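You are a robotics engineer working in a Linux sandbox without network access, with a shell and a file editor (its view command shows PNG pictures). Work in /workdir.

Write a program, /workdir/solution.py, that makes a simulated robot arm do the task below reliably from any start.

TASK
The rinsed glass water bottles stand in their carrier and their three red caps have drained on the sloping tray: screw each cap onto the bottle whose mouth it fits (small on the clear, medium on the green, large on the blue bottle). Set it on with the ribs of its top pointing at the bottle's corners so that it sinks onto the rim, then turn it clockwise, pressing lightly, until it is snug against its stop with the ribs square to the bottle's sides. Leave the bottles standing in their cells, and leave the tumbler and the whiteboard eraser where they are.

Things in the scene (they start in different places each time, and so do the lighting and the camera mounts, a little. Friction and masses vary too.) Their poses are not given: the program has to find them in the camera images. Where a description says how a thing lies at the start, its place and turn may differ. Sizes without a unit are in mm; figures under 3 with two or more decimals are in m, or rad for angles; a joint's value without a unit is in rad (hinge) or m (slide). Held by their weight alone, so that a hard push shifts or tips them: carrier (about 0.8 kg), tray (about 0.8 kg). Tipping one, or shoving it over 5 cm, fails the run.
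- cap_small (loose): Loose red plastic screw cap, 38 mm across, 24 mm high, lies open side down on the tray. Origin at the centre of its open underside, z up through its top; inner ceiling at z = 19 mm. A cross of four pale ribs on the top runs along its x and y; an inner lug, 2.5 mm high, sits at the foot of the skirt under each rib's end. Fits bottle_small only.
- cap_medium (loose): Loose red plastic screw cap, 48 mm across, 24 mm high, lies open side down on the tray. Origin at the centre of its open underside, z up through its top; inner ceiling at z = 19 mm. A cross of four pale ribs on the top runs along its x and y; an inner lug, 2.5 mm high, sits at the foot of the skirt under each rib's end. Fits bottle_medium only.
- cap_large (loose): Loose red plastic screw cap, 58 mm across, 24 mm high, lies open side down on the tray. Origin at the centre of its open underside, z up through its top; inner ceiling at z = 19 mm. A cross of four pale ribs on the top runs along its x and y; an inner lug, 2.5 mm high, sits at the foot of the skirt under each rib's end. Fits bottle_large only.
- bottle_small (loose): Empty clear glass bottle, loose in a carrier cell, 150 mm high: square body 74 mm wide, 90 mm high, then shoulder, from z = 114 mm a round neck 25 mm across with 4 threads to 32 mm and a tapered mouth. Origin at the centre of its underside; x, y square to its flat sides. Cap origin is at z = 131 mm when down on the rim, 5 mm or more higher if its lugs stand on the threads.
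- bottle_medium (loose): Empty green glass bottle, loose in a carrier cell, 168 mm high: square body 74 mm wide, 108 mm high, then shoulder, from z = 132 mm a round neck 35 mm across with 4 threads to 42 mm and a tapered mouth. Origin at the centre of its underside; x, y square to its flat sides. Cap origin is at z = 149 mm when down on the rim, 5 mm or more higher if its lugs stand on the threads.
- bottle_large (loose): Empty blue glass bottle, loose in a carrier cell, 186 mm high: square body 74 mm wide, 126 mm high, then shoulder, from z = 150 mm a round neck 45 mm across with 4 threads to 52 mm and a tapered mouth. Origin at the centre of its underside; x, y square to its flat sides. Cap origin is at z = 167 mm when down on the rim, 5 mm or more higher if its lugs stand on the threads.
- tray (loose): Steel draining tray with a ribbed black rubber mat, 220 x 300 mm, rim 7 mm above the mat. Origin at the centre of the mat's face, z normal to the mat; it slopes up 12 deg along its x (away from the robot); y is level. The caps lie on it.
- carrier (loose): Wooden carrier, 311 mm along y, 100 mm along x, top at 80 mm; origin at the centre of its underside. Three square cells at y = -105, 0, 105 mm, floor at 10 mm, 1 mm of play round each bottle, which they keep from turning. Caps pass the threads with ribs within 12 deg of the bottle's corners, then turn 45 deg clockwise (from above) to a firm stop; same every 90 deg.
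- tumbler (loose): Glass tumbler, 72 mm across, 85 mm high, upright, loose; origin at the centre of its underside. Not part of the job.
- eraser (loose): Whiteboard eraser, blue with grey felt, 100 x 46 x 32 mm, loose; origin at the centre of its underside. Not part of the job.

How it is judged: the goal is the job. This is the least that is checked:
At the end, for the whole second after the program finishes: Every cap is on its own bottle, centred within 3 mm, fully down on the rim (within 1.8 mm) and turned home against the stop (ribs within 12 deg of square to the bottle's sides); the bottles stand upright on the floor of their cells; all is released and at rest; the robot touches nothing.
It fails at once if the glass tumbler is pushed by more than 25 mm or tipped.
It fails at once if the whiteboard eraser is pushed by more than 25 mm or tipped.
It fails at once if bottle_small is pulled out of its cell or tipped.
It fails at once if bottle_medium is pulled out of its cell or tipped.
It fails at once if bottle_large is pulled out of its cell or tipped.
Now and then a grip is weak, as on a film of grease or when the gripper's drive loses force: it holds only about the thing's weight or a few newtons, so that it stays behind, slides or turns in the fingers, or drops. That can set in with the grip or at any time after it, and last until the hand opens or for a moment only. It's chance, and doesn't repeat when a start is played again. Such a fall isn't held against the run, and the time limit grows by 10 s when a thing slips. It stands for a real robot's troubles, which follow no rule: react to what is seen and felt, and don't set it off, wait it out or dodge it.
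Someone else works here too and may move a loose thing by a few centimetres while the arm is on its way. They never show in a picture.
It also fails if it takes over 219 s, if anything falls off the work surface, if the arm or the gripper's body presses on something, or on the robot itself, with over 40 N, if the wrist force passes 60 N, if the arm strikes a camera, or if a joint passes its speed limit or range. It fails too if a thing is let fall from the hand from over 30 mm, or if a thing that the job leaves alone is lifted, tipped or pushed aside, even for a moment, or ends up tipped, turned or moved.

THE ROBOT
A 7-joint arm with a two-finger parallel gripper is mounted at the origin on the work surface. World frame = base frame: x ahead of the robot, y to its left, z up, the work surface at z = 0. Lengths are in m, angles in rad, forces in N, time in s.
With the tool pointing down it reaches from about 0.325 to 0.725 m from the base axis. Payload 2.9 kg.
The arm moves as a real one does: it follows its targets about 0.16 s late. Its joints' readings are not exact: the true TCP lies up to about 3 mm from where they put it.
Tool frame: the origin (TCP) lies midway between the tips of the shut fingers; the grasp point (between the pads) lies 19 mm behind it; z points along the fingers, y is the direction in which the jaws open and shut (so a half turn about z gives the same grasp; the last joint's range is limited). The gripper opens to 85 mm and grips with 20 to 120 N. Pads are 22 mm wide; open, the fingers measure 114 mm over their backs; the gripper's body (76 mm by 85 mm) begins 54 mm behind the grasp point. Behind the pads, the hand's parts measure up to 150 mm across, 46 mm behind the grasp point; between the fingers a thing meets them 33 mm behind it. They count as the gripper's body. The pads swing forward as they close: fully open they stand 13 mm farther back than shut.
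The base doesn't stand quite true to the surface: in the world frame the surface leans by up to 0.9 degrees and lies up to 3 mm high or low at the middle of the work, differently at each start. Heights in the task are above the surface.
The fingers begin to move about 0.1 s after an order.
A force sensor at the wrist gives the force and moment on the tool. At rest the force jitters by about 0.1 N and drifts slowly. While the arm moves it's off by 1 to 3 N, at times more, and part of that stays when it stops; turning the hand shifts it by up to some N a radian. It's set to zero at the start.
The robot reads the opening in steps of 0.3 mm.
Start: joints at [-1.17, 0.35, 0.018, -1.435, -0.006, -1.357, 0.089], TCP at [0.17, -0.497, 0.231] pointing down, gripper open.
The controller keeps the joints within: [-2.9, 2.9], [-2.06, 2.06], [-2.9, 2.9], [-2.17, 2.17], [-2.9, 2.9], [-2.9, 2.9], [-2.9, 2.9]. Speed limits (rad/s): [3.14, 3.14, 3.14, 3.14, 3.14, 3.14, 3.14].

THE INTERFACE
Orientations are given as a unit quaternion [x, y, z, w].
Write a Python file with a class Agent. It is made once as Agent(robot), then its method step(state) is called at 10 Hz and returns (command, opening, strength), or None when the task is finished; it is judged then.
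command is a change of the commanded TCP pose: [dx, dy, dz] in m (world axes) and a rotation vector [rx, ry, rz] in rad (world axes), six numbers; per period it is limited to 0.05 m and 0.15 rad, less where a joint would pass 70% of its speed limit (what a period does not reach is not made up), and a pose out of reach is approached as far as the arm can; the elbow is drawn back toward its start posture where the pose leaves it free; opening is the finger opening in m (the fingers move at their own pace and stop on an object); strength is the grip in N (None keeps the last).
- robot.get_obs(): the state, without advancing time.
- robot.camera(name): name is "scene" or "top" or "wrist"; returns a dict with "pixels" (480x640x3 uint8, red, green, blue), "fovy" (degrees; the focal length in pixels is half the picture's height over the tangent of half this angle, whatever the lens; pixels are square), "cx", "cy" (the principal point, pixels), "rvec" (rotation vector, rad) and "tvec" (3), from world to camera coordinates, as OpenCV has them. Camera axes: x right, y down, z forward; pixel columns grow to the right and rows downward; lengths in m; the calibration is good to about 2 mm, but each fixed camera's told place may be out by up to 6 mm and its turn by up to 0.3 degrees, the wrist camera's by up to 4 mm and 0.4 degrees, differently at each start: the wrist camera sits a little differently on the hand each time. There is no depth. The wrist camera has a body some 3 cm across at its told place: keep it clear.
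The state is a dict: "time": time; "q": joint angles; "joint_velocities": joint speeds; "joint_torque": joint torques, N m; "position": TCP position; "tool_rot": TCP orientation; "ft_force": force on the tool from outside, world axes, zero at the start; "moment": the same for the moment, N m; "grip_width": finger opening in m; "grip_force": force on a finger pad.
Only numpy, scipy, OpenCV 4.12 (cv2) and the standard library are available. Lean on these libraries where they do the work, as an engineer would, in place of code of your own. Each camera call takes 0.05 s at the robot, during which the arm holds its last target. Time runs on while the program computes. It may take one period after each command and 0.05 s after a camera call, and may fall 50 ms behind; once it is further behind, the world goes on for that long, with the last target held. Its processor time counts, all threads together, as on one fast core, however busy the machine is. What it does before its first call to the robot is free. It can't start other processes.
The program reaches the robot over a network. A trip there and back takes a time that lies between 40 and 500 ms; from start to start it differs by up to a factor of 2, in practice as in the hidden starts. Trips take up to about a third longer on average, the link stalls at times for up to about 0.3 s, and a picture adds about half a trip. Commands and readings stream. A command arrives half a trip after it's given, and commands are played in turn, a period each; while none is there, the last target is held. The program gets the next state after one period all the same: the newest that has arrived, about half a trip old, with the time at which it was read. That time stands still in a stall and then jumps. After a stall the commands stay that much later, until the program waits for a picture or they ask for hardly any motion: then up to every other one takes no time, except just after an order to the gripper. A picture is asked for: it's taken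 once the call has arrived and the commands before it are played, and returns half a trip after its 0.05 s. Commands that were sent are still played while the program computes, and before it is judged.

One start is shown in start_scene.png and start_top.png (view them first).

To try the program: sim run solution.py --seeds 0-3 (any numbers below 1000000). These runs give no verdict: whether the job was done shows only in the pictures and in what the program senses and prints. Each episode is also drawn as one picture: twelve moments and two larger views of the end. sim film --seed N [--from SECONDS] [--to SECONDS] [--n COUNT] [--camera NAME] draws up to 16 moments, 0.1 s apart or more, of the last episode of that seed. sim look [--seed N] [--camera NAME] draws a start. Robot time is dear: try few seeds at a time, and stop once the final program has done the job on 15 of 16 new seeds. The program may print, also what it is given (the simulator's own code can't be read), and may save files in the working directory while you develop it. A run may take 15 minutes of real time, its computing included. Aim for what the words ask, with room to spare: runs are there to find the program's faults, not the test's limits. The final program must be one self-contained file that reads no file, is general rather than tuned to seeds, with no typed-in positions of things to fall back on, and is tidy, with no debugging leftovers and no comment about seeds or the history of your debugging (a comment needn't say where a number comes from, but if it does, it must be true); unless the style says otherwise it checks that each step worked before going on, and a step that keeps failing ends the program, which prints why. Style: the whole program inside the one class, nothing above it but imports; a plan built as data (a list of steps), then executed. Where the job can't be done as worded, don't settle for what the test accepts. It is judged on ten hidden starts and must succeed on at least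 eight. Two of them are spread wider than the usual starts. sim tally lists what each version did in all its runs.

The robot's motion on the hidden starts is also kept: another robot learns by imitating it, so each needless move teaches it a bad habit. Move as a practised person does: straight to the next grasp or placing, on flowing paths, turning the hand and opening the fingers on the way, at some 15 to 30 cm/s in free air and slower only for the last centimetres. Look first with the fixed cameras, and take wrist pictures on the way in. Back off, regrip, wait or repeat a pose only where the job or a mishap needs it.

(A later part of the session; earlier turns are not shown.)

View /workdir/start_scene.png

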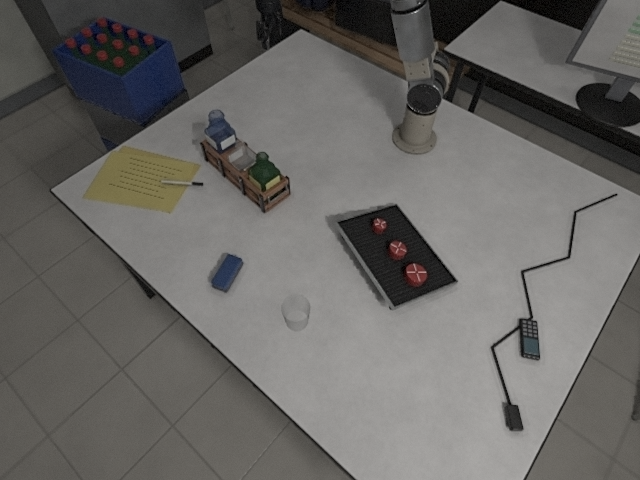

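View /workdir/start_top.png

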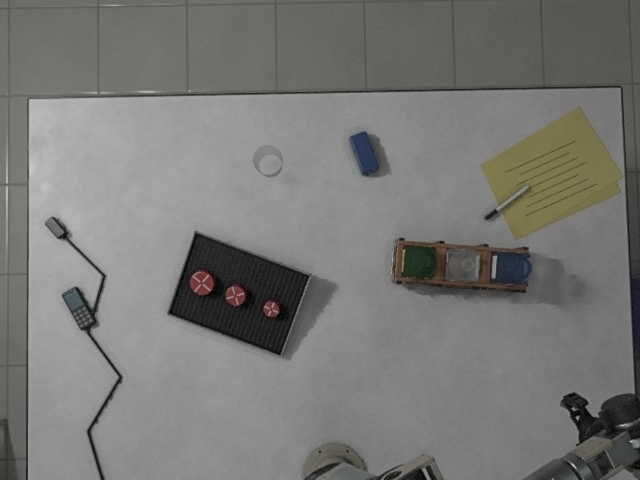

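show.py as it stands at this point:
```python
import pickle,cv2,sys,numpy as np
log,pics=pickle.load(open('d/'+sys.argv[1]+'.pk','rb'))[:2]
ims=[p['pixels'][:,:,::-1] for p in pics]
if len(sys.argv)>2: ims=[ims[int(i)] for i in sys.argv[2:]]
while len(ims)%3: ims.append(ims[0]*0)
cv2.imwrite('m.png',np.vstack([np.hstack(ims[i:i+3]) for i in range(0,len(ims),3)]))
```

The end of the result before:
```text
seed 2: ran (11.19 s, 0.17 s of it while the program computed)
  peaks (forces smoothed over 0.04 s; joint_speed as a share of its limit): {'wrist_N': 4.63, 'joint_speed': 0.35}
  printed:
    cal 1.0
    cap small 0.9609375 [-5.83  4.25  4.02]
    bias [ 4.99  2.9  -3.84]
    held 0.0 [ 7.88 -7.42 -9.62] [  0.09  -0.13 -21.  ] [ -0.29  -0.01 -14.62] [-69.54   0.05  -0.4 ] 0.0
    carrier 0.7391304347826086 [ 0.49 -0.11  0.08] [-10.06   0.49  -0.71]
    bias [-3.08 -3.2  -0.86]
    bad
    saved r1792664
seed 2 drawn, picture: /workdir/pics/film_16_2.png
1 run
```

```bash
cd /workdir; cat > lg.py <<'E'
import pickle,sys,numpy as np
from scipy.spatial.transform import Rotation as R
np.set_printoptions(precision=1,suppress=True,linewidth=220,floatmode='fixed')
log=pickle.load(open('d/'+sys.argv[1]+'.pk','rb'))[0]
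t0,t1=float(sys.argv[2]),float(sys.argv[3]);D=R.from_euler('x',np.pi)
for st,p,q,op,ph,sp in log:
    if t0<=st['time']<=t1:
        y=lambda q:(R.from_quat(q)*D).as_euler('zyx',degrees=True)[0]
        print(f"{st['time']:.2f} {ph:8s} cmd",(p-sp)*1e3,'meas',(st['position']-sp)*1e3,f"yaw {y(q):.1f} {y(st['tool_rot']):.1f} F",st['ft_force'],'M',st['moment']*100,f"w {op*1e3:.0f} {st['grip_width']*1e3:.1f} {st['grip_force']:.1f}")
E
python3 lg.py r1792664 5.5 12; python3 show.py r1792664 1 2 3
```

View /workdir/m.png

```text
5.77 grasp    cmd [543.0 235.3  77.5] meas [542.2 232.0  85.3] yaw -100.3 -100.3 F [ 0.1 -0.4  0.3] M [-1.8 13.5  0.7] w 60 60.0 0.0
5.87 grasp    cmd [544.8 239.1  67.3] meas [542.4 232.2  85.0] yaw -100.3 -100.3 F [-0.0 -0.4  0.3] M [-0.8 12.4  0.5] w 60 60.0 0.0
5.97 grasp    cmd [547.0 240.1  56.0] meas [542.6 232.4  85.0] yaw -100.3 -100.3 F [-0.1 -0.2  0.3] M [-1.8 14.2  1.1] w 60 60.0 0.0
6.06 grasp    cmd [549.1 240.7  45.2] meas [542.7 232.5  84.8] yaw -100.3 -100.3 F [-0.2 -0.3  0.5] M [-0.4 14.2  0.4] w 60 60.0 0.0
6.17 grasp    cmd [550.5 241.0  38.4] meas [543.4 232.8  83.6] yaw -100.3 -100.2 F [ 0.0 -0.1  0.6] M [-2.8 13.0  0.9] w 60 60.0 0.0
6.27 grasp    cmd [550.9 241.1  36.1] meas [544.3 234.2  80.5] yaw -100.3 -100.1 F [ 0.2 -1.1  0.4] M [-2.7 12.7  1.3] w 60 60.0 0.0
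6.33 grasp    cmd [550.9 241.1  36.1] meas [545.0 236.1  76.2] yaw -100.3 -100.1 F [ 0.2 -0.1  0.2] M [-2.8 10.9  0.5] w 0 60.0 0.0
6.40 grasp    cmd [550.9 241.1  36.1] meas [545.7 238.3  70.4] yaw -100.3 -100.1 F [-0.3 -0.3  0.1] M [-0.7 13.5  0.1] w 0 60.0 0.0
6.47 grasp    cmd [550.9 241.1  36.1] meas [546.5 240.3  63.8] yaw -100.3 -100.1 F [0.1 0.4 0.4] M [-3.3 13.8  0.1] w 0 60.0 0.0
6.67 grasp    cmd [550.9 241.1  36.1] meas [548.7 245.4  44.2] yaw -100.3 -99.9 F [-0.5  0.2 -0.8] M [ 2.3 14.7  2.4] w 0 60.0 0.0
6.76 grasp    cmd [550.9 241.1  36.1] meas [550.2 243.8  38.9] yaw -100.3 -100.1 F [ 0.8 -0.2 -0.4] M [-2.3 13.4  1.6] w 0 60.0 0.0
6.85 bring    cmd [550.5 240.9  38.3] meas [551.1 243.3  36.6] yaw -100.0 -100.2 F [ 0.4 -0.3  0.0] M [-3.3 13.5  0.4] w 0 54.1 0.0
6.97 bring    cmd [549.2 240.3  45.0] meas [551.6 243.1  35.6] yaw -99.0 -100.2 F [-2.7  0.1  7.3] M [ 4.4 29.3  1.6] w 0 36.8 19.2
7.08 bring    cmd [547.0 238.7  56.1] meas [551.8 243.1  35.8] yaw -97.6 -100.2 F [-1.8 -0.1  4.1] M [-3.5 34.3  1.5] w 0 36.5 24.8
7.17 bring    cmd [544.0 233.6  70.8] meas [552.1 243.2  35.7] yaw -95.7 -100.2 F [-0.0  0.3  1.3] M [ 2.4 14.8  2.6] w 0 36.5 25.3
7.28 bring    cmd [540.4 222.5  87.7] meas [551.9 242.8  35.1] yaw -93.3 -100.2 F [-0.1 -0.1  0.7] M [ 0.1 13.3  1.3] w 0 37.7 3.1
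7.34 bring    cmd [536.1 207.3 106.8] meas [551.9 242.6  35.4] yaw -90.6 -100.1 F [-0.7 -0.1 -0.0] M [-4.1 15.9  0.5] w 0 38.0 0.5
7.44 bring    cmd [531.7 191.2 126.4] meas [551.2 242.4  36.1] yaw -87.6 -99.7 F [ 0.2 -0.2  0.3] M [-1.3 12.4  1.4] w 0 38.0 0.4
7.54 bring    cmd [527.2 175.2 146.1] meas [548.7 241.1  40.1] yaw -84.3 -98.9 F [-0.1 -0.2 -0.7] M [-2.8 15.6  0.7] w 0 38.0 0.4
7.62 bring    cmd [522.7 159.1 165.8] meas [547.5 239.9  48.2] yaw -80.9 -97.9 F [ 0.1 -0.2  0.4] M [-0.1 14.3  1.6] w 0 38.0 0.4
7.72 bring    cmd [518.2 143.0 185.4] meas [545.4 235.0  61.4] yaw -77.3 -96.2 F [ 0.1  0.1 -0.9] M [ 0.8 10.8  1.8] w 0 37.1 0.0
7.87 bring    cmd [513.7 126.8 204.9] meas [540.6 220.6  85.9] yaw -73.7 -92.7 F [-0.9 -0.1 -0.2] M [-0.6 11.1  0.6] w 0 16.3 0.0
7.97 bring    cmd [508.7 108.8 222.6] meas [536.9 206.4 104.7] yaw -70.1 -90.0 F [-0.1 -0.6  0.1] M [-0.8 10.3  1.3] w 0 0.9 0.0
8.07 bring    cmd [502.2  85.2 229.6] meas [533.0 189.9 125.4] yaw -66.6 -86.8 F [-0.6 -0.1  1.7] M [-3.7  9.0  1.6] w 0 0.0 0.0
8.18 bring    cmd [495.2  60.4 230.0] meas [529.2 176.1 141.5] yaw -63.1 -84.1 F [ 0.0 -0.3 -0.1] M [-0.4  9.8  0.6] w 0 0.0 0.0
8.27 bring    cmd [488.3  35.6 230.0] meas [525.1 163.8 157.7] yaw -59.9 -81.1 F [-0.5  0.5 -0.6] M [3.0 8.8 2.5] w 0 0.0 0.0
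8.36 bring    cmd [481.4  10.7 230.0] meas [521.5 149.5 175.2] yaw -56.9 -77.9 F [-0.4 -0.2 -0.0] M [-2.5  5.6  0.3] w 0 0.0 0.0
8.45 bring    cmd [474.8 -13.2 230.0] meas [517.4 135.5 192.7] yaw -54.1 -74.5 F [ 1.2 -1.1 -0.3] M [ 0.2  7.3 -0.9] w 0 0.0 0.0
8.57 bring    cmd [469.3 -32.9 229.9] meas [511.9 116.7 211.7] yaw -51.8 -70.3 F [0.7 0.2 0.0] M [3.8 4.7 0.7] w 0 0.0 0.0
8.67 bring    cmd [465.0 -48.2 228.8] meas [506.1  95.5 221.2] yaw -49.9 -66.8 F [ 0.3  0.6 -0.0] M [0.7 8.4 0.5] w 0 0.0 0.0
8.76 bring    cmd [462.0 -59.1 226.9] meas [502.4  74.4 227.1] yaw -48.4 -63.7 F [ 0.7  0.4 -0.1] M [0.4 4.7 0.1] w 0 0.0 0.0
8.80 bring    cmd [460.2 -65.5 225.5] meas [500.4  64.4 228.8] yaw -47.5 -62.3 F [ 0.6 -0.2  1.4] M [0.7 4.4 0.6] w 0 0.0 0.0
8.90 bring    cmd [459.6 -67.7 225.0] meas [493.9  39.7 230.0] yaw -47.2 -59.1 F [0.3 0.3 0.5] M [ 0.6  3.8 -1.0] w 0 0.0 0.0
9.01 bring    cmd [459.6 -67.7 225.0] meas [486.7  13.0 230.3] yaw -47.2 -56.0 F [-1.0  0.1  0.3] M [-0.6  3.1 -0.4] w 0 0.0 0.0
```

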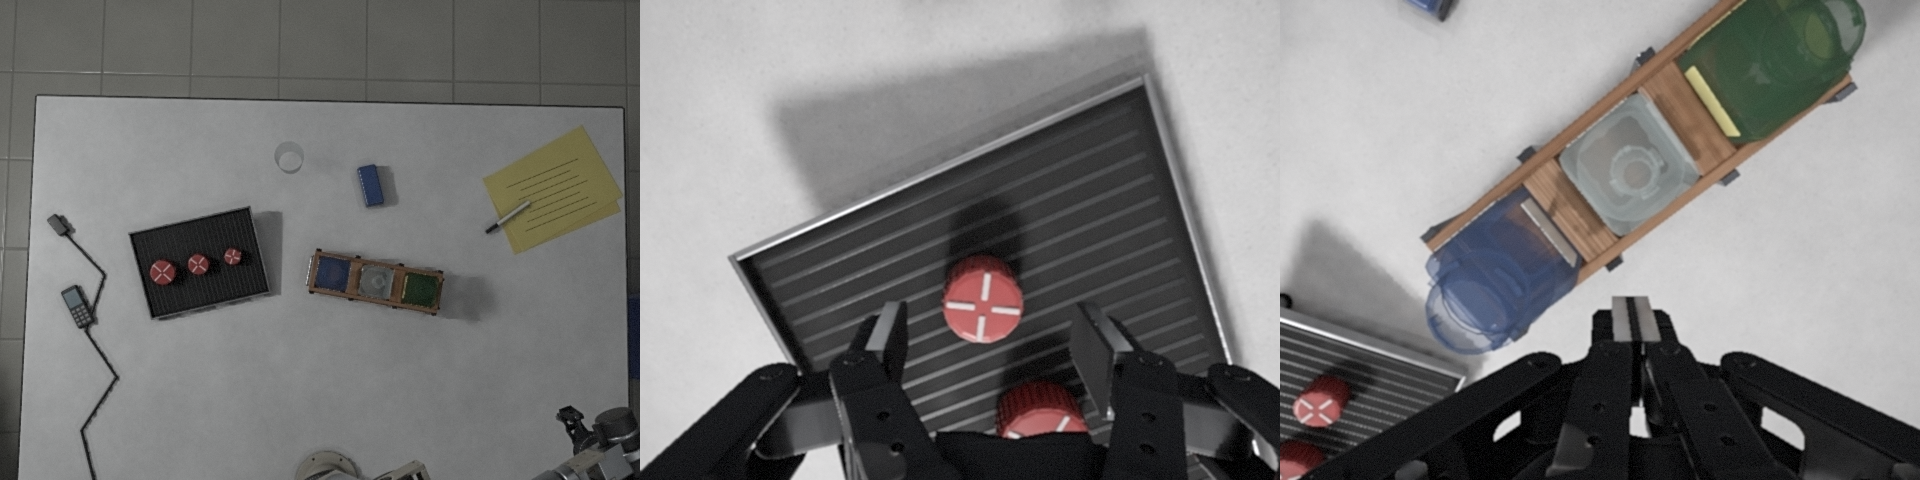

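```bash
cd /workdir; sim run dev.py --seeds 2
```

```text
seed 2: ran (64.0 s, 0.32 s of it while the program computed)
  peaks (forces smoothed over 0.04 s; joint_speed as a share of its limit): {'wrist_N': 7.81, 'joint_speed': 0.45}
  printed:
    cal 1.0
    cap small 0.96875 [-5.9   4.09  4.37]
    bias [ 5.03  2.96 -3.88]
    held 0.734375 [  2.48   0.36 -21.12] [  0.13  -0.05 -21.  ] [ 0.35  0.69 -0.31] [-83.82  -0.78  -0.8 ] 0.036531
    carrier 0.751219512195122 [ 0.49 -0.11  0.08] [-10.04   0.49  -0.73]
    bias [-2.88 -1.75 -0.45]
    final 0.890625 [ 0.98  1.59 -4.78] [ 5.43 -0.25  0.76]
    cap medium 0.921875 [-6.18  3.32  6.58]
    bias [-0.84 -0.6   0.54]
    held 0.6484375 [  0.55   0.67 -20.02] [  0.28   0.22 -21.  ] [1.77 0.05 0.  ] [-150.65   -1.59   -0.95] 0.04752
    carrier 0.572289156626506 [ 0.49 -0.1   0.08] [-11.79  -0.02  -0.19]
    bias [-0.65 -1.68  0.58]
    final 0.90625 [-1.61 -1.21 -3.1 ] [ 7.92 -0.04  1.58]
    cap large 0.8828125 [-6.68  3.3   6.29]
    bias [-0.35 -0.41  0.36]
    held 0.859375 [  0.9    0.21 -16.8 ] [  0.4   -0.01 -21.  ] [ 0.84 -0.08 -0.2 ] [-137.72   -1.71   -0.6 ] 0.05643
    carrier 0.7598039215686274 [ 0.49 -0.1   0.08] [-14.76  -1.2    0.6 ]
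    bias [-2.84 -1.87 -0.45]
    final 0.796875 [ 3.19  2.58 -7.61] [1.72 1.16 0.77]
    saved r1811726
seed 2 drawn, picture: /workdir/pics/film_17_2.png
1 run
```

```bash
cd /workdir; python3 lg.py r1811726 9.5 24 | cut -c1-170; python3 show.py r1811726 2 3 4 5 6 7 8 9 10
```

View /workdir/m.png

```text
9.62 seat     cmd [-25.1  28.1  79.2] meas [-28.4  37.8  81.6] yaw -47.3 -46.8 F [ 0.3  0.8 -0.3] M [ 8.7 -1.8 -0.4] w 0 36.5 25.0
9.81 seat     cmd [-17.7  19.8  76.9] meas [-29.5  39.1  80.9] yaw -47.5 -46.7 F [-0.1 -0.2 -0.4] M [-0.2  2.0 -1.2] w 0 36.5 25.0
9.89 seat     cmd [-9.9 11.2 74.3] meas [-30.0  37.6  80.7] yaw -47.7 -46.9 F [ 0.1 -0.2 -0.5] M [-0.7 -0.4 -0.2] w 0 36.5 25.0
9.99 seat     cmd [-2.7  3.0 69.9] meas [-30.2  37.4  80.6] yaw -48.0 -46.9 F [ 0.0 -0.1 -0.4] M [ 1.7  1.0 -0.2] w 0 36.5 25.0
10.10 seat     cmd [-0.1  0.1 59.0] meas [-30.2  37.8  80.6] yaw -48.2 -46.9 F [ 0.2 -0.3 -0.1] M [ 0.8 -0.1  0.6] w 0 36.5 25.0
10.22 seat     cmd [-0.0  0.0 47.2] meas [-29.9  35.3  77.5] yaw -48.5 -46.9 F [-0.8 -0.1 -0.3] M [1.1 6.3 0.3] w 0 36.5 25.0
10.31 seat     cmd [ 0.0 -0.0 35.8] meas [-25.1  29.7  76.5] yaw -48.7 -47.1 F [ 0.4 -0.1 -0.4] M [2.8 0.4 0.3] w 0 36.5 25.0
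10.43 seat     cmd [ 0.0 -0.0 28.4] meas [-17.0  20.7  74.4] yaw -48.8 -47.5 F [-0.2 -0.2 -0.1] M [2.5 2.0 0.6] w 0 36.5 25.0
10.53 seat     cmd [ 0.0 -0.0 26.0] meas [-9.0 12.6 71.1] yaw -48.9 -47.8 F [0.4 0.4 0.0] M [ 1.7 -2.3  0.6] w 0 36.5 25.0
10.61 seat     cmd [ 0.0 -0.0 24.8] meas [-4.0  6.6 65.8] yaw -48.9 -48.0 F [ 0.6 -0.5 -0.2] M [-0.7 -3.3  0.2] w 0 36.5 25.0
10.67 seat     cmd [ 0.0 -0.0 23.6] meas [-1.5  3.4 61.3] yaw -48.9 -48.3 F [ 0.3  0.3 -0.9] M [ 1.2  2.6 -0.7] w 0 36.5 25.0
10.74 seat     cmd [ 0.0 -0.0 22.4] meas [ 2.7 -0.2 55.6] yaw -48.9 -48.6 F [ 0.8 -0.3  0.5] M [ 0.3 -1.3 -0.2] w 0 36.5 25.0
10.91 seat     cmd [ 0.0 -0.0 21.2] meas [ 1.7 -2.4 37.4] yaw -48.9 -49.0 F [ 0.2 -0.6 -0.1] M [0.4 1.8 0.3] w 0 36.5 25.0
10.99 seat     cmd [ 0.0 -0.0 20.0] meas [ 1.4 -1.3 31.3] yaw -48.9 -49.0 F [ 0.4 -0.3 -0.4] M [1.0 0.5 1.1] w 0 36.5 25.0
11.08 seat     cmd [ 0.0 -0.0 18.8] meas [ 1.5  0.5 27.4] yaw -48.9 -48.8 F [ 0.1 -0.2 -0.0] M [1.5 0.0 1.7] w 0 36.5 25.0
11.18 seat     cmd [ 0.0 -0.0 17.6] meas [ 1.8  3.0 25.1] yaw -48.9 -48.6 F [ 0.2 -0.2 -0.1] M [1.6 1.2 1.1] w 0 36.5 25.0
11.32 seat     cmd [ 0.0 -0.0 16.4] meas [ 1.9  4.0 22.9] yaw -48.9 -48.5 F [-0.2 -0.4  0.1] M [0.7 1.4 0.5] w 0 36.5 25.0
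11.42 seat     cmd [ 0.0 -0.0 15.2] meas [ 1.5  3.1 21.6] yaw -48.9 -48.6 F [ 0.2 -0.1  0.1] M [0.3 0.6 0.4] w 0 36.5 25.0
11.50 seat     cmd [ 0.0 -0.0 14.0] meas [ 1.5  2.7 20.5] yaw -48.9 -48.6 F [-0.0 -0.3 -0.1] M [ 1.8  0.4 -0.1] w 0 36.5 25.0
11.60 seat     cmd [ 0.0 -0.0 12.8] meas [ 1.3  2.0 19.3] yaw -48.9 -48.6 F [-0.0 -0.0 -0.2] M [ 3.4  1.5 -0.7] w 0 36.5 25.0
11.72 seat     cmd [ 0.0 -0.0 11.6] meas [ 1.1  1.2 17.8] yaw -48.9 -48.7 F [ 0.2 -0.0  0.1] M [ 1.5  1.3 -0.1] w 0 36.5 25.0
11.82 seat     cmd [ 0.0 -0.0 10.4] meas [ 1.0  0.7 16.7] yaw -48.9 -48.7 F [ 0.4 -0.2  0.2] M [1.5 0.7 0.4] w 0 36.5 25.0
11.93 seat     cmd [ 0.0 -0.0  9.2] meas [ 0.9  0.5 15.3] yaw -48.9 -48.8 F [ 0.3 -0.1  0.2] M [ 3.1  2.2 -0.6] w 0 36.5 25.0
12.02 seat     cmd [ 0.0 -0.0  8.0] meas [ 0.8  0.4 14.1] yaw -48.9 -48.9 F [ 0.2 -0.2 -0.0] M [ 1.7  1.9 -0.1] w 0 36.5 25.0
12.12 seat     cmd [ 0.0 -0.0  6.8] meas [ 0.8  0.6 12.9] yaw -48.9 -48.9 F [ 0.4 -0.1 -0.4] M [3.2 1.1 0.8] w 0 36.5 25.0
12.22 seat     cmd [ 0.0 -0.0  6.4] meas [ 0.7  0.8 11.7] yaw -48.9 -48.8 F [ 0.5 -0.4  0.2] M [-1.6  3.7  0.6] w 0 36.5 25.0
12.32 seat     cmd [ 0.0 -0.0  6.0] meas [-0.2  1.0 10.4] yaw -48.9 -48.8 F [-0.4 -0.6  0.7] M [-7.3 16.2  1.0] w 0 36.5 25.1
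12.42 seat     cmd [ 0.0 -0.0  5.6] meas [0.1 0.8 9.4] yaw -48.9 -48.8 F [-0.4 -0.5  0.7] M [-5.9 13.2  0.3] w 0 36.5 25.1
12.52 seat     cmd [ 0.0 -0.0  5.2] meas [0.3 1.1 8.1] yaw -48.9 -48.9 F [-0.7 -1.2  0.8] M [-15.8  24.6   0.8] w 0 36.5 25.1
12.56 seat     cmd [ 0.0 -0.0  4.8] meas [0.3 0.9 7.8] yaw -48.9 -49.5 F [-1.1 -1.0  1.2] M [-15.8  26.3  -1.5] w 0 36.5 25.1
12.66 seat     cmd [ 0.0 -0.0  4.4] meas [ 0.4 -0.0  7.0] yaw -48.9 -49.4 F [-0.9 -0.6  2.4] M [-8.7 23.7 -0.6] w 0 36.5 25.2
12.80 seat     cmd [ 0.0 -0.0  4.0] meas [ 0.3 -0.6  5.6] yaw -48.9 -49.3 F [-0.7 -0.0  0.1] M [ 1.4 16.1 -1.9] w 0 36.5 25.1
12.88 seat     cmd [ 0.0 -0.0  3.6] meas [ 0.2 -0.5  5.2] yaw -48.9 -49.2 F [-1.3 -0.8  0.2] M [-14.1  24.7  -0.0] w 0 36.5 25.2
13.02 seat     cmd [ 0.0 -0.0  3.2] meas [ 0.3 -0.6  4.7] yaw -48.9 -49.1 F [-1.4 -0.9  0.2] M [-9.4 26.9 -2.5] w 0 36.5 25.1
13.12 seat     cmd [ 0.0 -0.0  2.8] meas [ 0.2 -0.4  4.3] yaw -48.9 -49.0 F [-1.8 -1.7  0.3] M [-30.7  37.2  -1.9] w 0 36.5 25.2
13.22 seat     cmd [ 0.0 -0.0  2.4] meas [ 0.2 -0.1  3.9] yaw -48.9 -48.9 F [-2.6 -2.2  0.3] M [-39.6  49.8  -2.4] w 0 36.5 25.2
13.32 seat     cmd [ 0.0 -0.0  2.0] meas [ 0.1 -0.0  3.5] yaw -48.9 -49.0 F [-2.6 -2.0  0.3] M [-34.0  52.5  -3.7] w 0 36.5 25.2
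13.42 seat     cmd [ 0.0 -0.0  1.6] meas [ 0.2 -0.0  3.1] yaw -48.9 -49.0 F [-2.8 -2.2  0.4] M [-36.2  54.3  -4.3] w 0 36.5 25.3
13.47 seat     cmd [ 0.0 -0.0  1.2] meas [ 0.2 -0.1  2.9] yaw -48.9 -49.0 F [-2.7 -2.2  0.3] M [-35.9  55.6  -2.3] w 0 36.5 25.3
13.55 seat     cmd [ 0.0 -0.0  0.8] meas [ 0.3 -0.1  2.7] yaw -48.9 -49.0 F [-2.9 -2.1  0.3] M [-35.9  55.4  -2.1] w 0 36.5 25.3
13.72 seat     cmd [ 0.0 -0.0  0.4] meas [ 0.4 -0.3  2.2] yaw -48.9 -49.0 F [-2.7 -2.1  1.3] M [-36.1  58.5  -2.6] w 0 36.5 25.3
13.79 seat     cmd [ 0.0 -0.0 -0.0] meas [ 0.5 -0.4  2.0] yaw -48.9 -49.0 F [-2.6 -2.1  1.8] M [-34.3  56.9  -2.6] w 0 36.5 25.4
13.93 seat     cmd [ 0.0 -0.0 -0.0] meas [ 0.6 -0.5  1.6] yaw -48.9 -49.0 F [-2.5 -2.1  3.2] M [-41.2  60.0  -2.5] w 0 36.5 25.5
14.01 seat     cmd [ 0.0 -0.0 -0.0] meas [ 0.5 -0.4  1.2] yaw -48.9 -49.0 F [-3.0 -2.3  0.6] M [-36.3  60.3  -4.1] w 0 36.5 25.4
14.04 seat     cmd [ 0.0 -0.0 -0.0] meas [0.2 0.0 0.6] yaw -48.9 -49.0 F [-3.3 -2.1 -0.1] M [-39.2  64.2  -2.2] w 0 36.5 25.4
14.22 seat     cmd [ 0.0 -0.0 -0.0] meas [ 0.2  0.3 -0.3] yaw -48.9 -48.9 F [-3.5 -2.8  0.5] M [-50.9  72.1  -3.3] w 0 36.5 25.5
14.32 seat     cmd [ 0.0 -0.0 -0.0] meas [ 0.9  0.9 -0.5] yaw -48.9 -48.8 F [-2.6 -2.2  0.4] M [-45.4  57.2  -4.2] w 0 36.5 25.4
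14.42 seat     cmd [ 0.0 -0.0 -0.0] meas [ 0.9  1.0 -0.8] yaw -48.9 -48.8 F [-2.8 -2.7  0.5] M [-52.4  60.4  -3.3] w 0 36.5 25.4
14.52 seat     cmd [ 0.0 -0.0 -0.0] meas [ 1.0  1.1 -0.9] yaw -48.9 -48.8 F [-3.0 -2.8  0.5] M [-53.2  64.6  -2.6] w 0 36.5 25.5
14.54 seat     cmd [ 0.0 -0.0 -0.0] meas [ 0.9  1.0 -1.0] yaw -48.9 -48.7 F [-3.2 -2.8  0.5] M [-52.4  64.3  -5.3] w 0 36.5 25.5
14.63 turn     cmd [ 0.1  0.1 -0.0] meas [ 0.9  1.1 -1.0] yaw -51.7 -48.7 F [-3.2 -2.7  0.7] M [-52.9  66.7  -4.5] w 0 36.5 25.5
14.82 turn     cmd [ 0.2  0.1 -0.0] meas [ 1.0  1.0 -1.0] yaw -54.6 -48.6 F [-3.5 -2.8  0.5] M [-53.2  69.7  -5.4] w 0 36.5 25.5
14.93 turn     cmd [ 0.3  0.1 -0.0] meas [ 1.2  1.4 -1.1] yaw -57.4 -48.6 F [-3.1 -2.9  0.4] M [-58.9  58.0  -1.9] w 0 36.5 25.5
15.03 turn     cmd [ 0.4  0.2 -0.0] meas [ 1.4  1.8 -1.1] yaw -60.3 -48.6 F [-2.3 -2.6  0.4] M [-50.7  44.5  -2.6] w 0 36.5 25.4
15.12 turn     cmd [ 0.5  0.2 -0.0] meas [ 1.3  1.9 -1.2] yaw -63.2 -48.7 F [-2.0 -2.3  0.4] M [-47.4  39.3  -1.9] w 0 36.5 25.4
15.22 turn     cmd [ 0.6  0.3 -0.0] meas [ 1.2  2.0 -1.3] yaw -66.0 -49.0 F [-1.4 -2.0  0.0] M [-43.2  32.1  -2.7] w 0 36.5 25.3
15.32 turn     cmd [ 0.7  0.3 -0.0] meas [ 0.8  2.5 -1.9] yaw -68.9 -50.6 F [-0.8 -2.2  0.6] M [-45.2  14.4  -1.7] w 0 36.5 25.2
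15.34 turn     cmd [ 0.8  0.3 -0.0] meas [ 0.6  2.5 -2.0] yaw -71.8 -51.2 F [-0.5 -2.1  0.5] M [-44.5  11.5  -1.7] w 0 36.5 25.2
15.43 turn     cmd [ 0.9  0.3 -0.0] meas [ 0.1  2.9 -2.7] yaw -74.6 -53.2 F [ 0.3 -2.4  0.4] M [-44.8   1.1  -1.3] w 0 36.5 25.2
15.58 turn     cmd [ 1.0  0.3 -0.0] meas [ 0.7  3.2 -3.3] yaw -77.5 -57.5 F [-0.3 -2.6  0.1] M [-48.5   3.9  -0.1] w 0 36.5 25.2
15.70 turn     cmd [ 1.1  0.3 -0.0] meas [ 1.2  3.3 -3.4] yaw -80.4 -60.8 F [-0.1 -2.8  0.4] M [-48.6   7.5   0.5] w 0 36.5 25.2
15.81 turn     cmd [ 1.2  0.3 -0.0] meas [ 1.6  3.5 -3.4] yaw -83.2 -63.8 F [-0.0 -2.5 -0.0] M [-51.7   4.3  -0.6] w 0 36.5 25.2
15.92 turn     cmd [ 1.3  0.3 -0.0] meas [ 1.9  3.9 -3.4] yaw -86.1 -66.9 F [-0.1 -2.2  0.1] M [-54.3   4.0  -0.3] w 0 36.5 25.2
16.01 turn     cmd [ 1.3  0.3 -0.0] meas [ 2.1  4.4 -3.5] yaw -86.5 -69.4 F [-0.2 -3.4  0.3] M [-54.4   5.8   0.6] w 0 36.5 25.2
16.09 turn     cmd [ 1.4  0.3 -0.0] meas [ 2.4  4.6 -3.5] yaw -87.0 -71.7 F [-0.5 -2.5  0.2] M [-54.6  10.0   0.8] w 0 36.5 25.2
16.17 turn     cmd [ 1.4  0.3 -0.0] meas [ 2.5  5.1 -3.5] yaw -87.5 -73.7 F [-0.6 -3.0 -0.0] M [-56.3   8.2  -0.9] w 0 36.5 25.2
16.27 turn     cmd [ 1.4  0.3 -0.0] meas [ 2.7  5.2 -3.6] yaw -87.9 -76.5 F [ 0.1 -3.1 -0.2] M [-51.7   1.2   1.2] w 0 36.5 25.1
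16.42 turn     cmd [ 1.4  0.3 -0.0] meas [ 3.2  5.3 -3.6] yaw -88.4 -80.5 F [ 0.2 -3.0 -0.2] M [-51.9   2.0   0.4] w 0 36.5 25.1
16.52 turn     cmd [ 1.4  0.3 -0.0] meas [ 3.6  5.3 -3.6] yaw -88.8 -83.0 F [ 0.1 -3.3 -0.2] M [-50.3   3.2   0.8] w 0 36.5 25.1
16.59 turn     cmd [ 1.4  0.3 -0.0] meas [ 3.5  5.4 -3.6] yaw -89.3 -84.2 F [ 0.3 -2.8 -0.4] M [-47.0  -2.6   1.4] w 0 36.5 25.1
16.72 turn     cmd [ 1.5  0.3 -0.0] meas [ 3.3  6.2 -2.9] yaw -89.8 -85.9 F [ 0.2 -2.3 -0.6] M [-37.5  -4.6   0.5] w 0 36.5 25.1
16.79 turn     cmd [ 1.5  0.3 -0.0] meas [ 3.2  6.2 -2.6] yaw -90.2 -86.5 F [ 0.3 -2.3 -1.6] M [-31.5  -8.0   2.9] w 0 36.5 25.1
16.79 turn     cmd [ 1.5  0.3 -0.0] meas [ 3.2  6.2 -2.6] yaw -90.7 -86.5 F [ 0.3 -2.3 -1.6] M [-31.5  -8.0   2.9] w 0 36.5 25.1
16.94 turn     cmd [ 1.5  0.3 -0.0] meas [ 2.6  6.0 -2.4] yaw -91.1 -87.4 F [ 0.2 -0.9 -3.2] M [-7.1 -4.3  1.7] w 0 36.5 25.3
17.02 turn     cmd [ 1.5  0.3 -0.0] meas [ 2.2  5.4 -2.4] yaw -91.6 -87.8 F [ 0.4 -0.4 -4.7] M [ 1.0 -1.1  2.0] w 0 36.5 25.5
17.19 turn     cmd [ 1.6  0.3 -0.0] meas [ 2.1  4.5 -2.1] yaw -92.0 -88.6 F [-0.2 -0.4 -4.7] M [ 2.8 -1.1  2.6] w 0 36.5 25.5
17.32 turn     cmd [ 1.6  0.3 -0.0] meas [ 2.7  5.1 -1.9] yaw -92.5 -89.1 F [ 0.1  0.5 -4.4] M [ 4.5 -0.7  3.2] w 0 36.5 25.5
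17.36 turn     cmd [ 1.6  0.3 -0.0] meas [ 2.7  4.7 -1.9] yaw -93.0 -89.3 F [ 0.0  0.3 -4.5] M [ 3.9 -1.2  1.0] w 0 36.5 25.5
17.46 turn     cmd [ 1.6  0.3 -0.0] meas [ 2.6  3.3 -1.9] yaw -93.4 -89.9 F [ 0.2 -0.1 -5.0] M [ 6.3 -5.7  1.2] w 0 36.5 25.5
17.57 turn     cmd [ 1.6  0.3 -0.0] meas [ 2.5  2.4 -2.0] yaw -93.9 -90.5 F [ 0.4  0.0 -4.6] M [ 6.3 -5.6  2.0] w 0 36.5 25.5
17.73 turn     cmd [ 1.6  0.3 -0.0] meas [ 2.4  1.9 -2.0] yaw -94.3 -91.3 F [ 0.4 -0.1 -4.5] M [ 9.0 -8.9  1.8] w 0 36.5 25.5
17.82 turn     cmd [ 1.7  0.3 -0.0] meas [ 2.4  1.7 -2.1] yaw -94.8 -91.7 F [ 0.5 -0.0 -4.4] M [ 9.0 -8.0  1.8] w 0 36.5 25.5
17.88 turn     cmd [ 1.7  0.3 -0.0] meas [ 2.4  1.6 -2.1] yaw -95.3 -92.0 F [ 0.3 -0.0 -4.5] M [ 8.6 -7.1  0.8] w 0 36.5 25.5
17.98 turn     cmd [ 1.7  0.3 -0.0] meas [ 2.4  1.6 -2.2] yaw -95.7 -92.5 F [ 0.2  0.1 -4.3] M [ 7.2 -6.1  3.0] w 0 36.5 25.5
18.07 turn     cmd [ 1.7  0.2 -0.0] meas [ 2.4  1.6 -2.2] yaw -96.2 -92.9 F [ 0.4 -0.1 -4.3] M [ 7.1 -4.8  2.7] w 0 36.5 25.5
18.22 turn     cmd [ 1.7  0.2 -0.0] meas [ 2.6  1.6 -1.5] yaw -96.6 -93.6 F [ 0.4 -0.0 -4.2] M [ 7.1 -1.0  1.6] w 0 36.5 25.5
18.32 turn     cmd [ 1.7  0.2 -0.0] meas [ 2.6  1.6 -1.2] yaw -97.1 -94.0 F [ 0.2  0.1 -4.2] M [ 7.0 -2.3  1.6] w 0 36.5 25.5
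18.43 turn     cmd [ 1.7  0.2 -0.0] meas [ 2.7  1.6 -1.1] yaw -97.5 -94.5 F [ 0.0  0.1 -4.2] M [ 6.4 -3.0  1.8] w 0 36.5 25.5
18.52 turn     cmd [ 1.8  0.2 -0.0] meas [ 2.8  1.6 -1.0] yaw -98.0 -95.0 F [ 0.1  0.3 -4.7] M [ 5.3 -1.3  3.4] w 0 36.5 25.5
18.62 turn     cmd [ 1.8  0.2 -0.0] meas [ 2.9  1.6 -0.9] yaw -98.5 -95.4 F [-0.1 -0.0 -4.5] M [ 4.5 -0.3  1.7] w 0 36.5 25.5
18.71 turn     cmd [ 1.8  0.2 -0.0] meas [ 2.9  1.6 -0.9] yaw -98.9 -95.8 F [ 0.3 -0.0 -4.5] M [ 5.6 -3.7  1.9] w 0 36.5 25.5
18.81 turn     cmd [ 1.8  0.2 -0.0] meas [ 2.8  1.6 -0.9] yaw -99.4 -96.3 F [ 0.3  0.0 -4.4] M [ 4.9 -2.3  3.2] w 0 36.5 25.5
18.91 turn     cmd [ 1.8  0.2 -0.0] meas [ 2.8  1.7 -0.9] yaw -99.8 -96.7 F [ 0.4  0.0 -4.6] M [ 5.3 -5.5  1.6] w 0 36.5 25.5
18.97 turn     cmd [ 1.8  0.2 -0.0] meas [ 2.9  1.6 -0.9] yaw -100.3 -97.0 F [ 0.3  0.3 -4.6] M [ 7.0 -7.7  3.6] w 0 36.5 25.5
18.97 turn     cmd [ 1.9  0.2 -0.0] meas [ 2.9  1.6 -0.9] yaw -100.8 -97.0 F [ 0.3  0.3 -4.6] M [ 7.0 -7.7  3.6] w 0 36.5 25.5
19.21 turn     cmd [ 1.9  0.2 -0.0] meas [ 3.0  1.6 -0.9] yaw -101.2 -98.0 F [ 0.4  0.0 -4.5] M [  4.0 -11.3   9.4] w 0 36.5 25.5
19.31 turn     cmd [ 1.9  0.2 -0.0] meas [ 3.0  1.6 -0.9] yaw -101.7 -98.5 F [ 0.7 -0.2 -4.5] M [  2.6 -14.2  14.1] w 0 36.5 25.5
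19.43 turn     cmd [ 1.9  0.2 -0.0] meas [ 3.0  1.6 -0.9] yaw -102.1 -98.8 F [ 0.8 -0.3 -4.8] M [  1.5 -16.7  17.1] w 0 36.5 25.5
19.52 turn     cmd [ 1.9  0.2 -0.0] meas [ 3.0  1.6 -0.9] yaw -102.1 -99.1 F [ 1.1 -0.4 -4.7] M [  1.2 -19.0  21.4] w 0 36.5 25.5
19.61 turn     cmd [ 1.9  0.2 -0.0] meas [ 3.1  1.5 -0.9] yaw -102.1 -99.5 F [ 1.0 -0.5 -4.6] M [ -0.9 -21.2  24.3] w 0 36.5 25.6
19.71 turn     cmd [ 1.9  0.2 -0.0] meas [ 3.1  1.6 -0.9] yaw -102.1 -100.0 F [ 1.2 -0.7 -4.6] M [ -0.4 -25.7  28.6] w 0 36.5 25.6
19.82 turn     cmd [ 1.9  0.2 -0.0] meas [ 2.9  1.6 -0.9] yaw -102.1 -100.6 F [ 0.8 -0.5 -4.3] M [  0.7 -15.5  24.5] w 0 36.5 25.6
19.90 turn     cmd [ 1.9  0.2 -0.0] meas [ 2.8  1.6 -0.9] yaw -102.1 -100.9 F [ 0.4 -0.2 -4.3] M [  1.2 -12.5  26.4] w 0 36.5 25.6
20.00 turn     cmd [ 1.9  0.2 -0.0] meas [ 2.8  1.6 -1.0] yaw -102.1 -101.3 F [ 0.5 -0.4 -4.2] M [ 2.1 -9.3 27.2] w 0 36.5 25.6
20.10 release  cmd [ 1.9  0.2 -0.0] meas [ 2.8  1.6 -1.0] yaw -102.1 -101.7 F [ 0.1 -0.2 -4.2] M [ 4.1 -5.9 26.6] w 54 36.5 25.6
20.18 release  cmd [ 1.9  0.2 -0.0] meas [ 2.8  1.7 -1.0] yaw -102.1 -101.9 F [-0.2 -0.1 -4.4] M [ 5.1 -2.2 26.8] w 54 36.5 25.6
20.30 release  cmd [ 1.9  0.2 -0.0] meas [ 2.9  1.7 -0.9] yaw -102.1 -102.0 F [-0.3 -0.2 -5.1] M [ 7.3  2.0 25.0] w 54 36.5 25.6
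20.40 approach cmd [1.9 0.2 2.6] meas [ 2.9  1.7 -0.9] yaw -102.1 -102.1 F [-0.2 -0.1 -5.7] M [ 8.1  1.7 24.3] w 54 36.5 25.6
21.31 approach cmd [1.9 0.3 9.7] meas [ 3.0  1.5 -0.5] yaw -102.1 -102.1 F [-0.0  0.1 -0.0] M [ 1.2 -1.2  0.2] w 54 54.1 0.0
21.39 approach cmd [ 2.0  0.8 21.7] meas [ 3.0  1.5 -0.6] yaw -102.0 -102.1 F [-0.0  0.1 -0.1] M [ 2.8 -1.9  0.9] w 54 54.1 0.0
21.48 approach cmd [ 2.2  3.8 38.3] meas [ 2.9  1.6 -0.6] yaw -101.9 -102.1 F [-0.0  0.1 -0.0] M [ 1.9 -0.2  1.2] w 54 54.1 0.0
21.56 approach cmd [ 2.6  8.3 59.6] meas [ 2.9  1.6 -0.7] yaw -101.7 -102.1 F [-0.0  0.0 -0.1] M [1.1 0.1 1.2] w 54 54.1 0.0
21.68 approach cmd [ 3.4 18.4 82.4] meas [ 2.9  1.6 -0.7] yaw -101.5 -102.1 F [0.0 0.1 0.0] M [ 2.8 -2.8  0.5] w 54 54.1 0.0
21.79 approach cmd [ 5.5 44.3 86.2] meas [2.7 1.7 0.2] yaw -101.4 -102.1 F [ 0.2 -0.2 -0.3] M [ 1.1 -2.1  0.3] w 54 54.1 0.0
21.91 approach cmd [ 7.6 70.7 86.3] meas [-0.2  2.2  6.6] yaw -101.2 -102.0 F [ 0.0 -0.6  0.3] M [ 1.9  1.0 -0.0] w 54 54.1 0.0
22.01 approach cmd [ 9.7 97.2 86.3] meas [ 1.0  2.8 17.6] yaw -100.9 -101.9 F [ 0.6 -0.8 -0.2] M [ 1.3 -0.2 -0.0] w 54 54.1 0.0
22.05 approach cmd [ 11.8 123.7  86.3] meas [ 1.4  3.5 23.3] yaw -100.7 -101.9 F [ 0.5 -0.6  0.0] M [ 1.4 -1.5  0.2] w 54 54.1 0.0
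22.14 approach cmd [ 14.0 150.1  86.3] meas [ 2.1  5.3 38.7] yaw -100.5 -101.8 F [-0.2 -0.3  0.7] M [ 2.6 -0.5 -0.9] w 70 54.1 0.0
22.20 approach cmd [ 16.1 176.6  86.2] meas [ 2.4  7.0 50.1] yaw -100.2 -101.9 F [-0.0 -0.5  0.3] M [0.1 1.7 0.3] w 70 54.1 0.0
22.40 approach cmd [ 18.2 202.8  83.8] meas [ 4.0 27.3 79.6] yaw -100.0 -102.6 F [ 0.0 -1.4  1.7] M [-2.6  0.5  1.3] w 70 54.1 0.0
22.42 approach cmd [ 20.0 224.6  69.4] meas [ 4.6 31.8 80.5] yaw -99.7 -102.5 F [-0.9 -1.5  0.5] M [-2.8  6.7  0.2] w 70 54.1 0.0
22.52 approach cmd [ 21.3 241.9  49.3] meas [ 9.5 61.7 85.6] yaw -99.5 -101.7 F [ 0.5  0.1 -0.2] M [ 1.2 -1.3  1.5] w 70 54.1 0.0
22.71 approach cmd [ 22.7 258.8  28.9] meas [ 14.0 113.8  88.0] yaw -99.2 -101.0 F [-0.1 -0.1  0.6] M [ 0.1  4.1 -0.5] w 70 55.5 0.0
22.81 approach cmd [ 24.1 275.7   8.5] meas [ 16.1 140.5  88.2] yaw -99.0 -100.7 F [-0.0 -0.4  0.1] M [0.4 5.1 0.8] w 70 68.9 0.0
22.91 approach cmd [ 25.4 292.7 -11.9] meas [ 18.3 167.3  88.0] yaw -98.8 -100.4 F [-0.2 -0.9 -0.3] M [0.9 5.7 0.8] w 70 70.1 0.0
22.94 approach cmd [ 26.9 311.4 -30.5] meas [ 19.0 175.9  88.0] yaw -98.6 -100.3 F [ 0.0 -0.4 -0.3] M [0.4 5.8 0.0] w 70 70.1 0.0
23.00 approach cmd [ 28.9 335.5 -41.1] meas [ 20.4 190.9  87.1] yaw -98.4 -100.2 F [-1.0 -0.5  0.9] M [1.5 8.5 1.0] w 70 70.1 0.0
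23.21 approach cmd [ 30.9 360.6 -47.5] meas [ 24.3 235.2  61.1] yaw -98.2 -99.7 F [0.8 0.1 0.3] M [ 1.4  9.1 -1.7] w 70 70.1 0.0
23.30 approach cmd [ 32.6 381.6 -52.6] meas [ 25.9 251.7  43.7] yaw -98.1 -99.5 F [-0.3  0.1  0.2] M [1.2 7.8 0.6] w 70 70.1 0.0
23.34 approach cmd [ 33.9 398.0 -56.6] meas [ 26.5 258.9  35.5] yaw -98.0 -99.4 F [ 0.4 -0.3  0.4] M [-0.8  8.9 -0.0] w 70 70.1 0.0
23.43 approach cmd [ 34.8 409.7 -59.4] meas [ 27.9 273.3  18.8] yaw -97.9 -99.2 F [ 0.2 -0.3  0.4] M [-2.2  9.5  0.5] w 70 70.1 0.0
23.59 approach cmd [ 35.4 416.6 -61.1] meas [ 30.5 303.6 -13.0] yaw -97.8 -98.9 F [ 1.0 -0.3  0.3] M [-3.0 13.2 -0.8] w 70 70.1 0.0
23.70 approach cmd [ 35.6 419.1 -61.7] meas [ 31.4 325.0 -29.1] yaw -97.8 -98.8 F [ 0.8 -0.2  0.4] M [-1.8 10.7 -0.0] w 70 70.1 0.0
23.75 grasp    cmd [ 35.2 419.7 -63.4] meas [ 31.0 335.1 -35.6] yaw -97.8 -98.8 F [ 0.5  0.4 -0.4] M [-4.9 14.4  0.2] w 70 70.1 0.0
```

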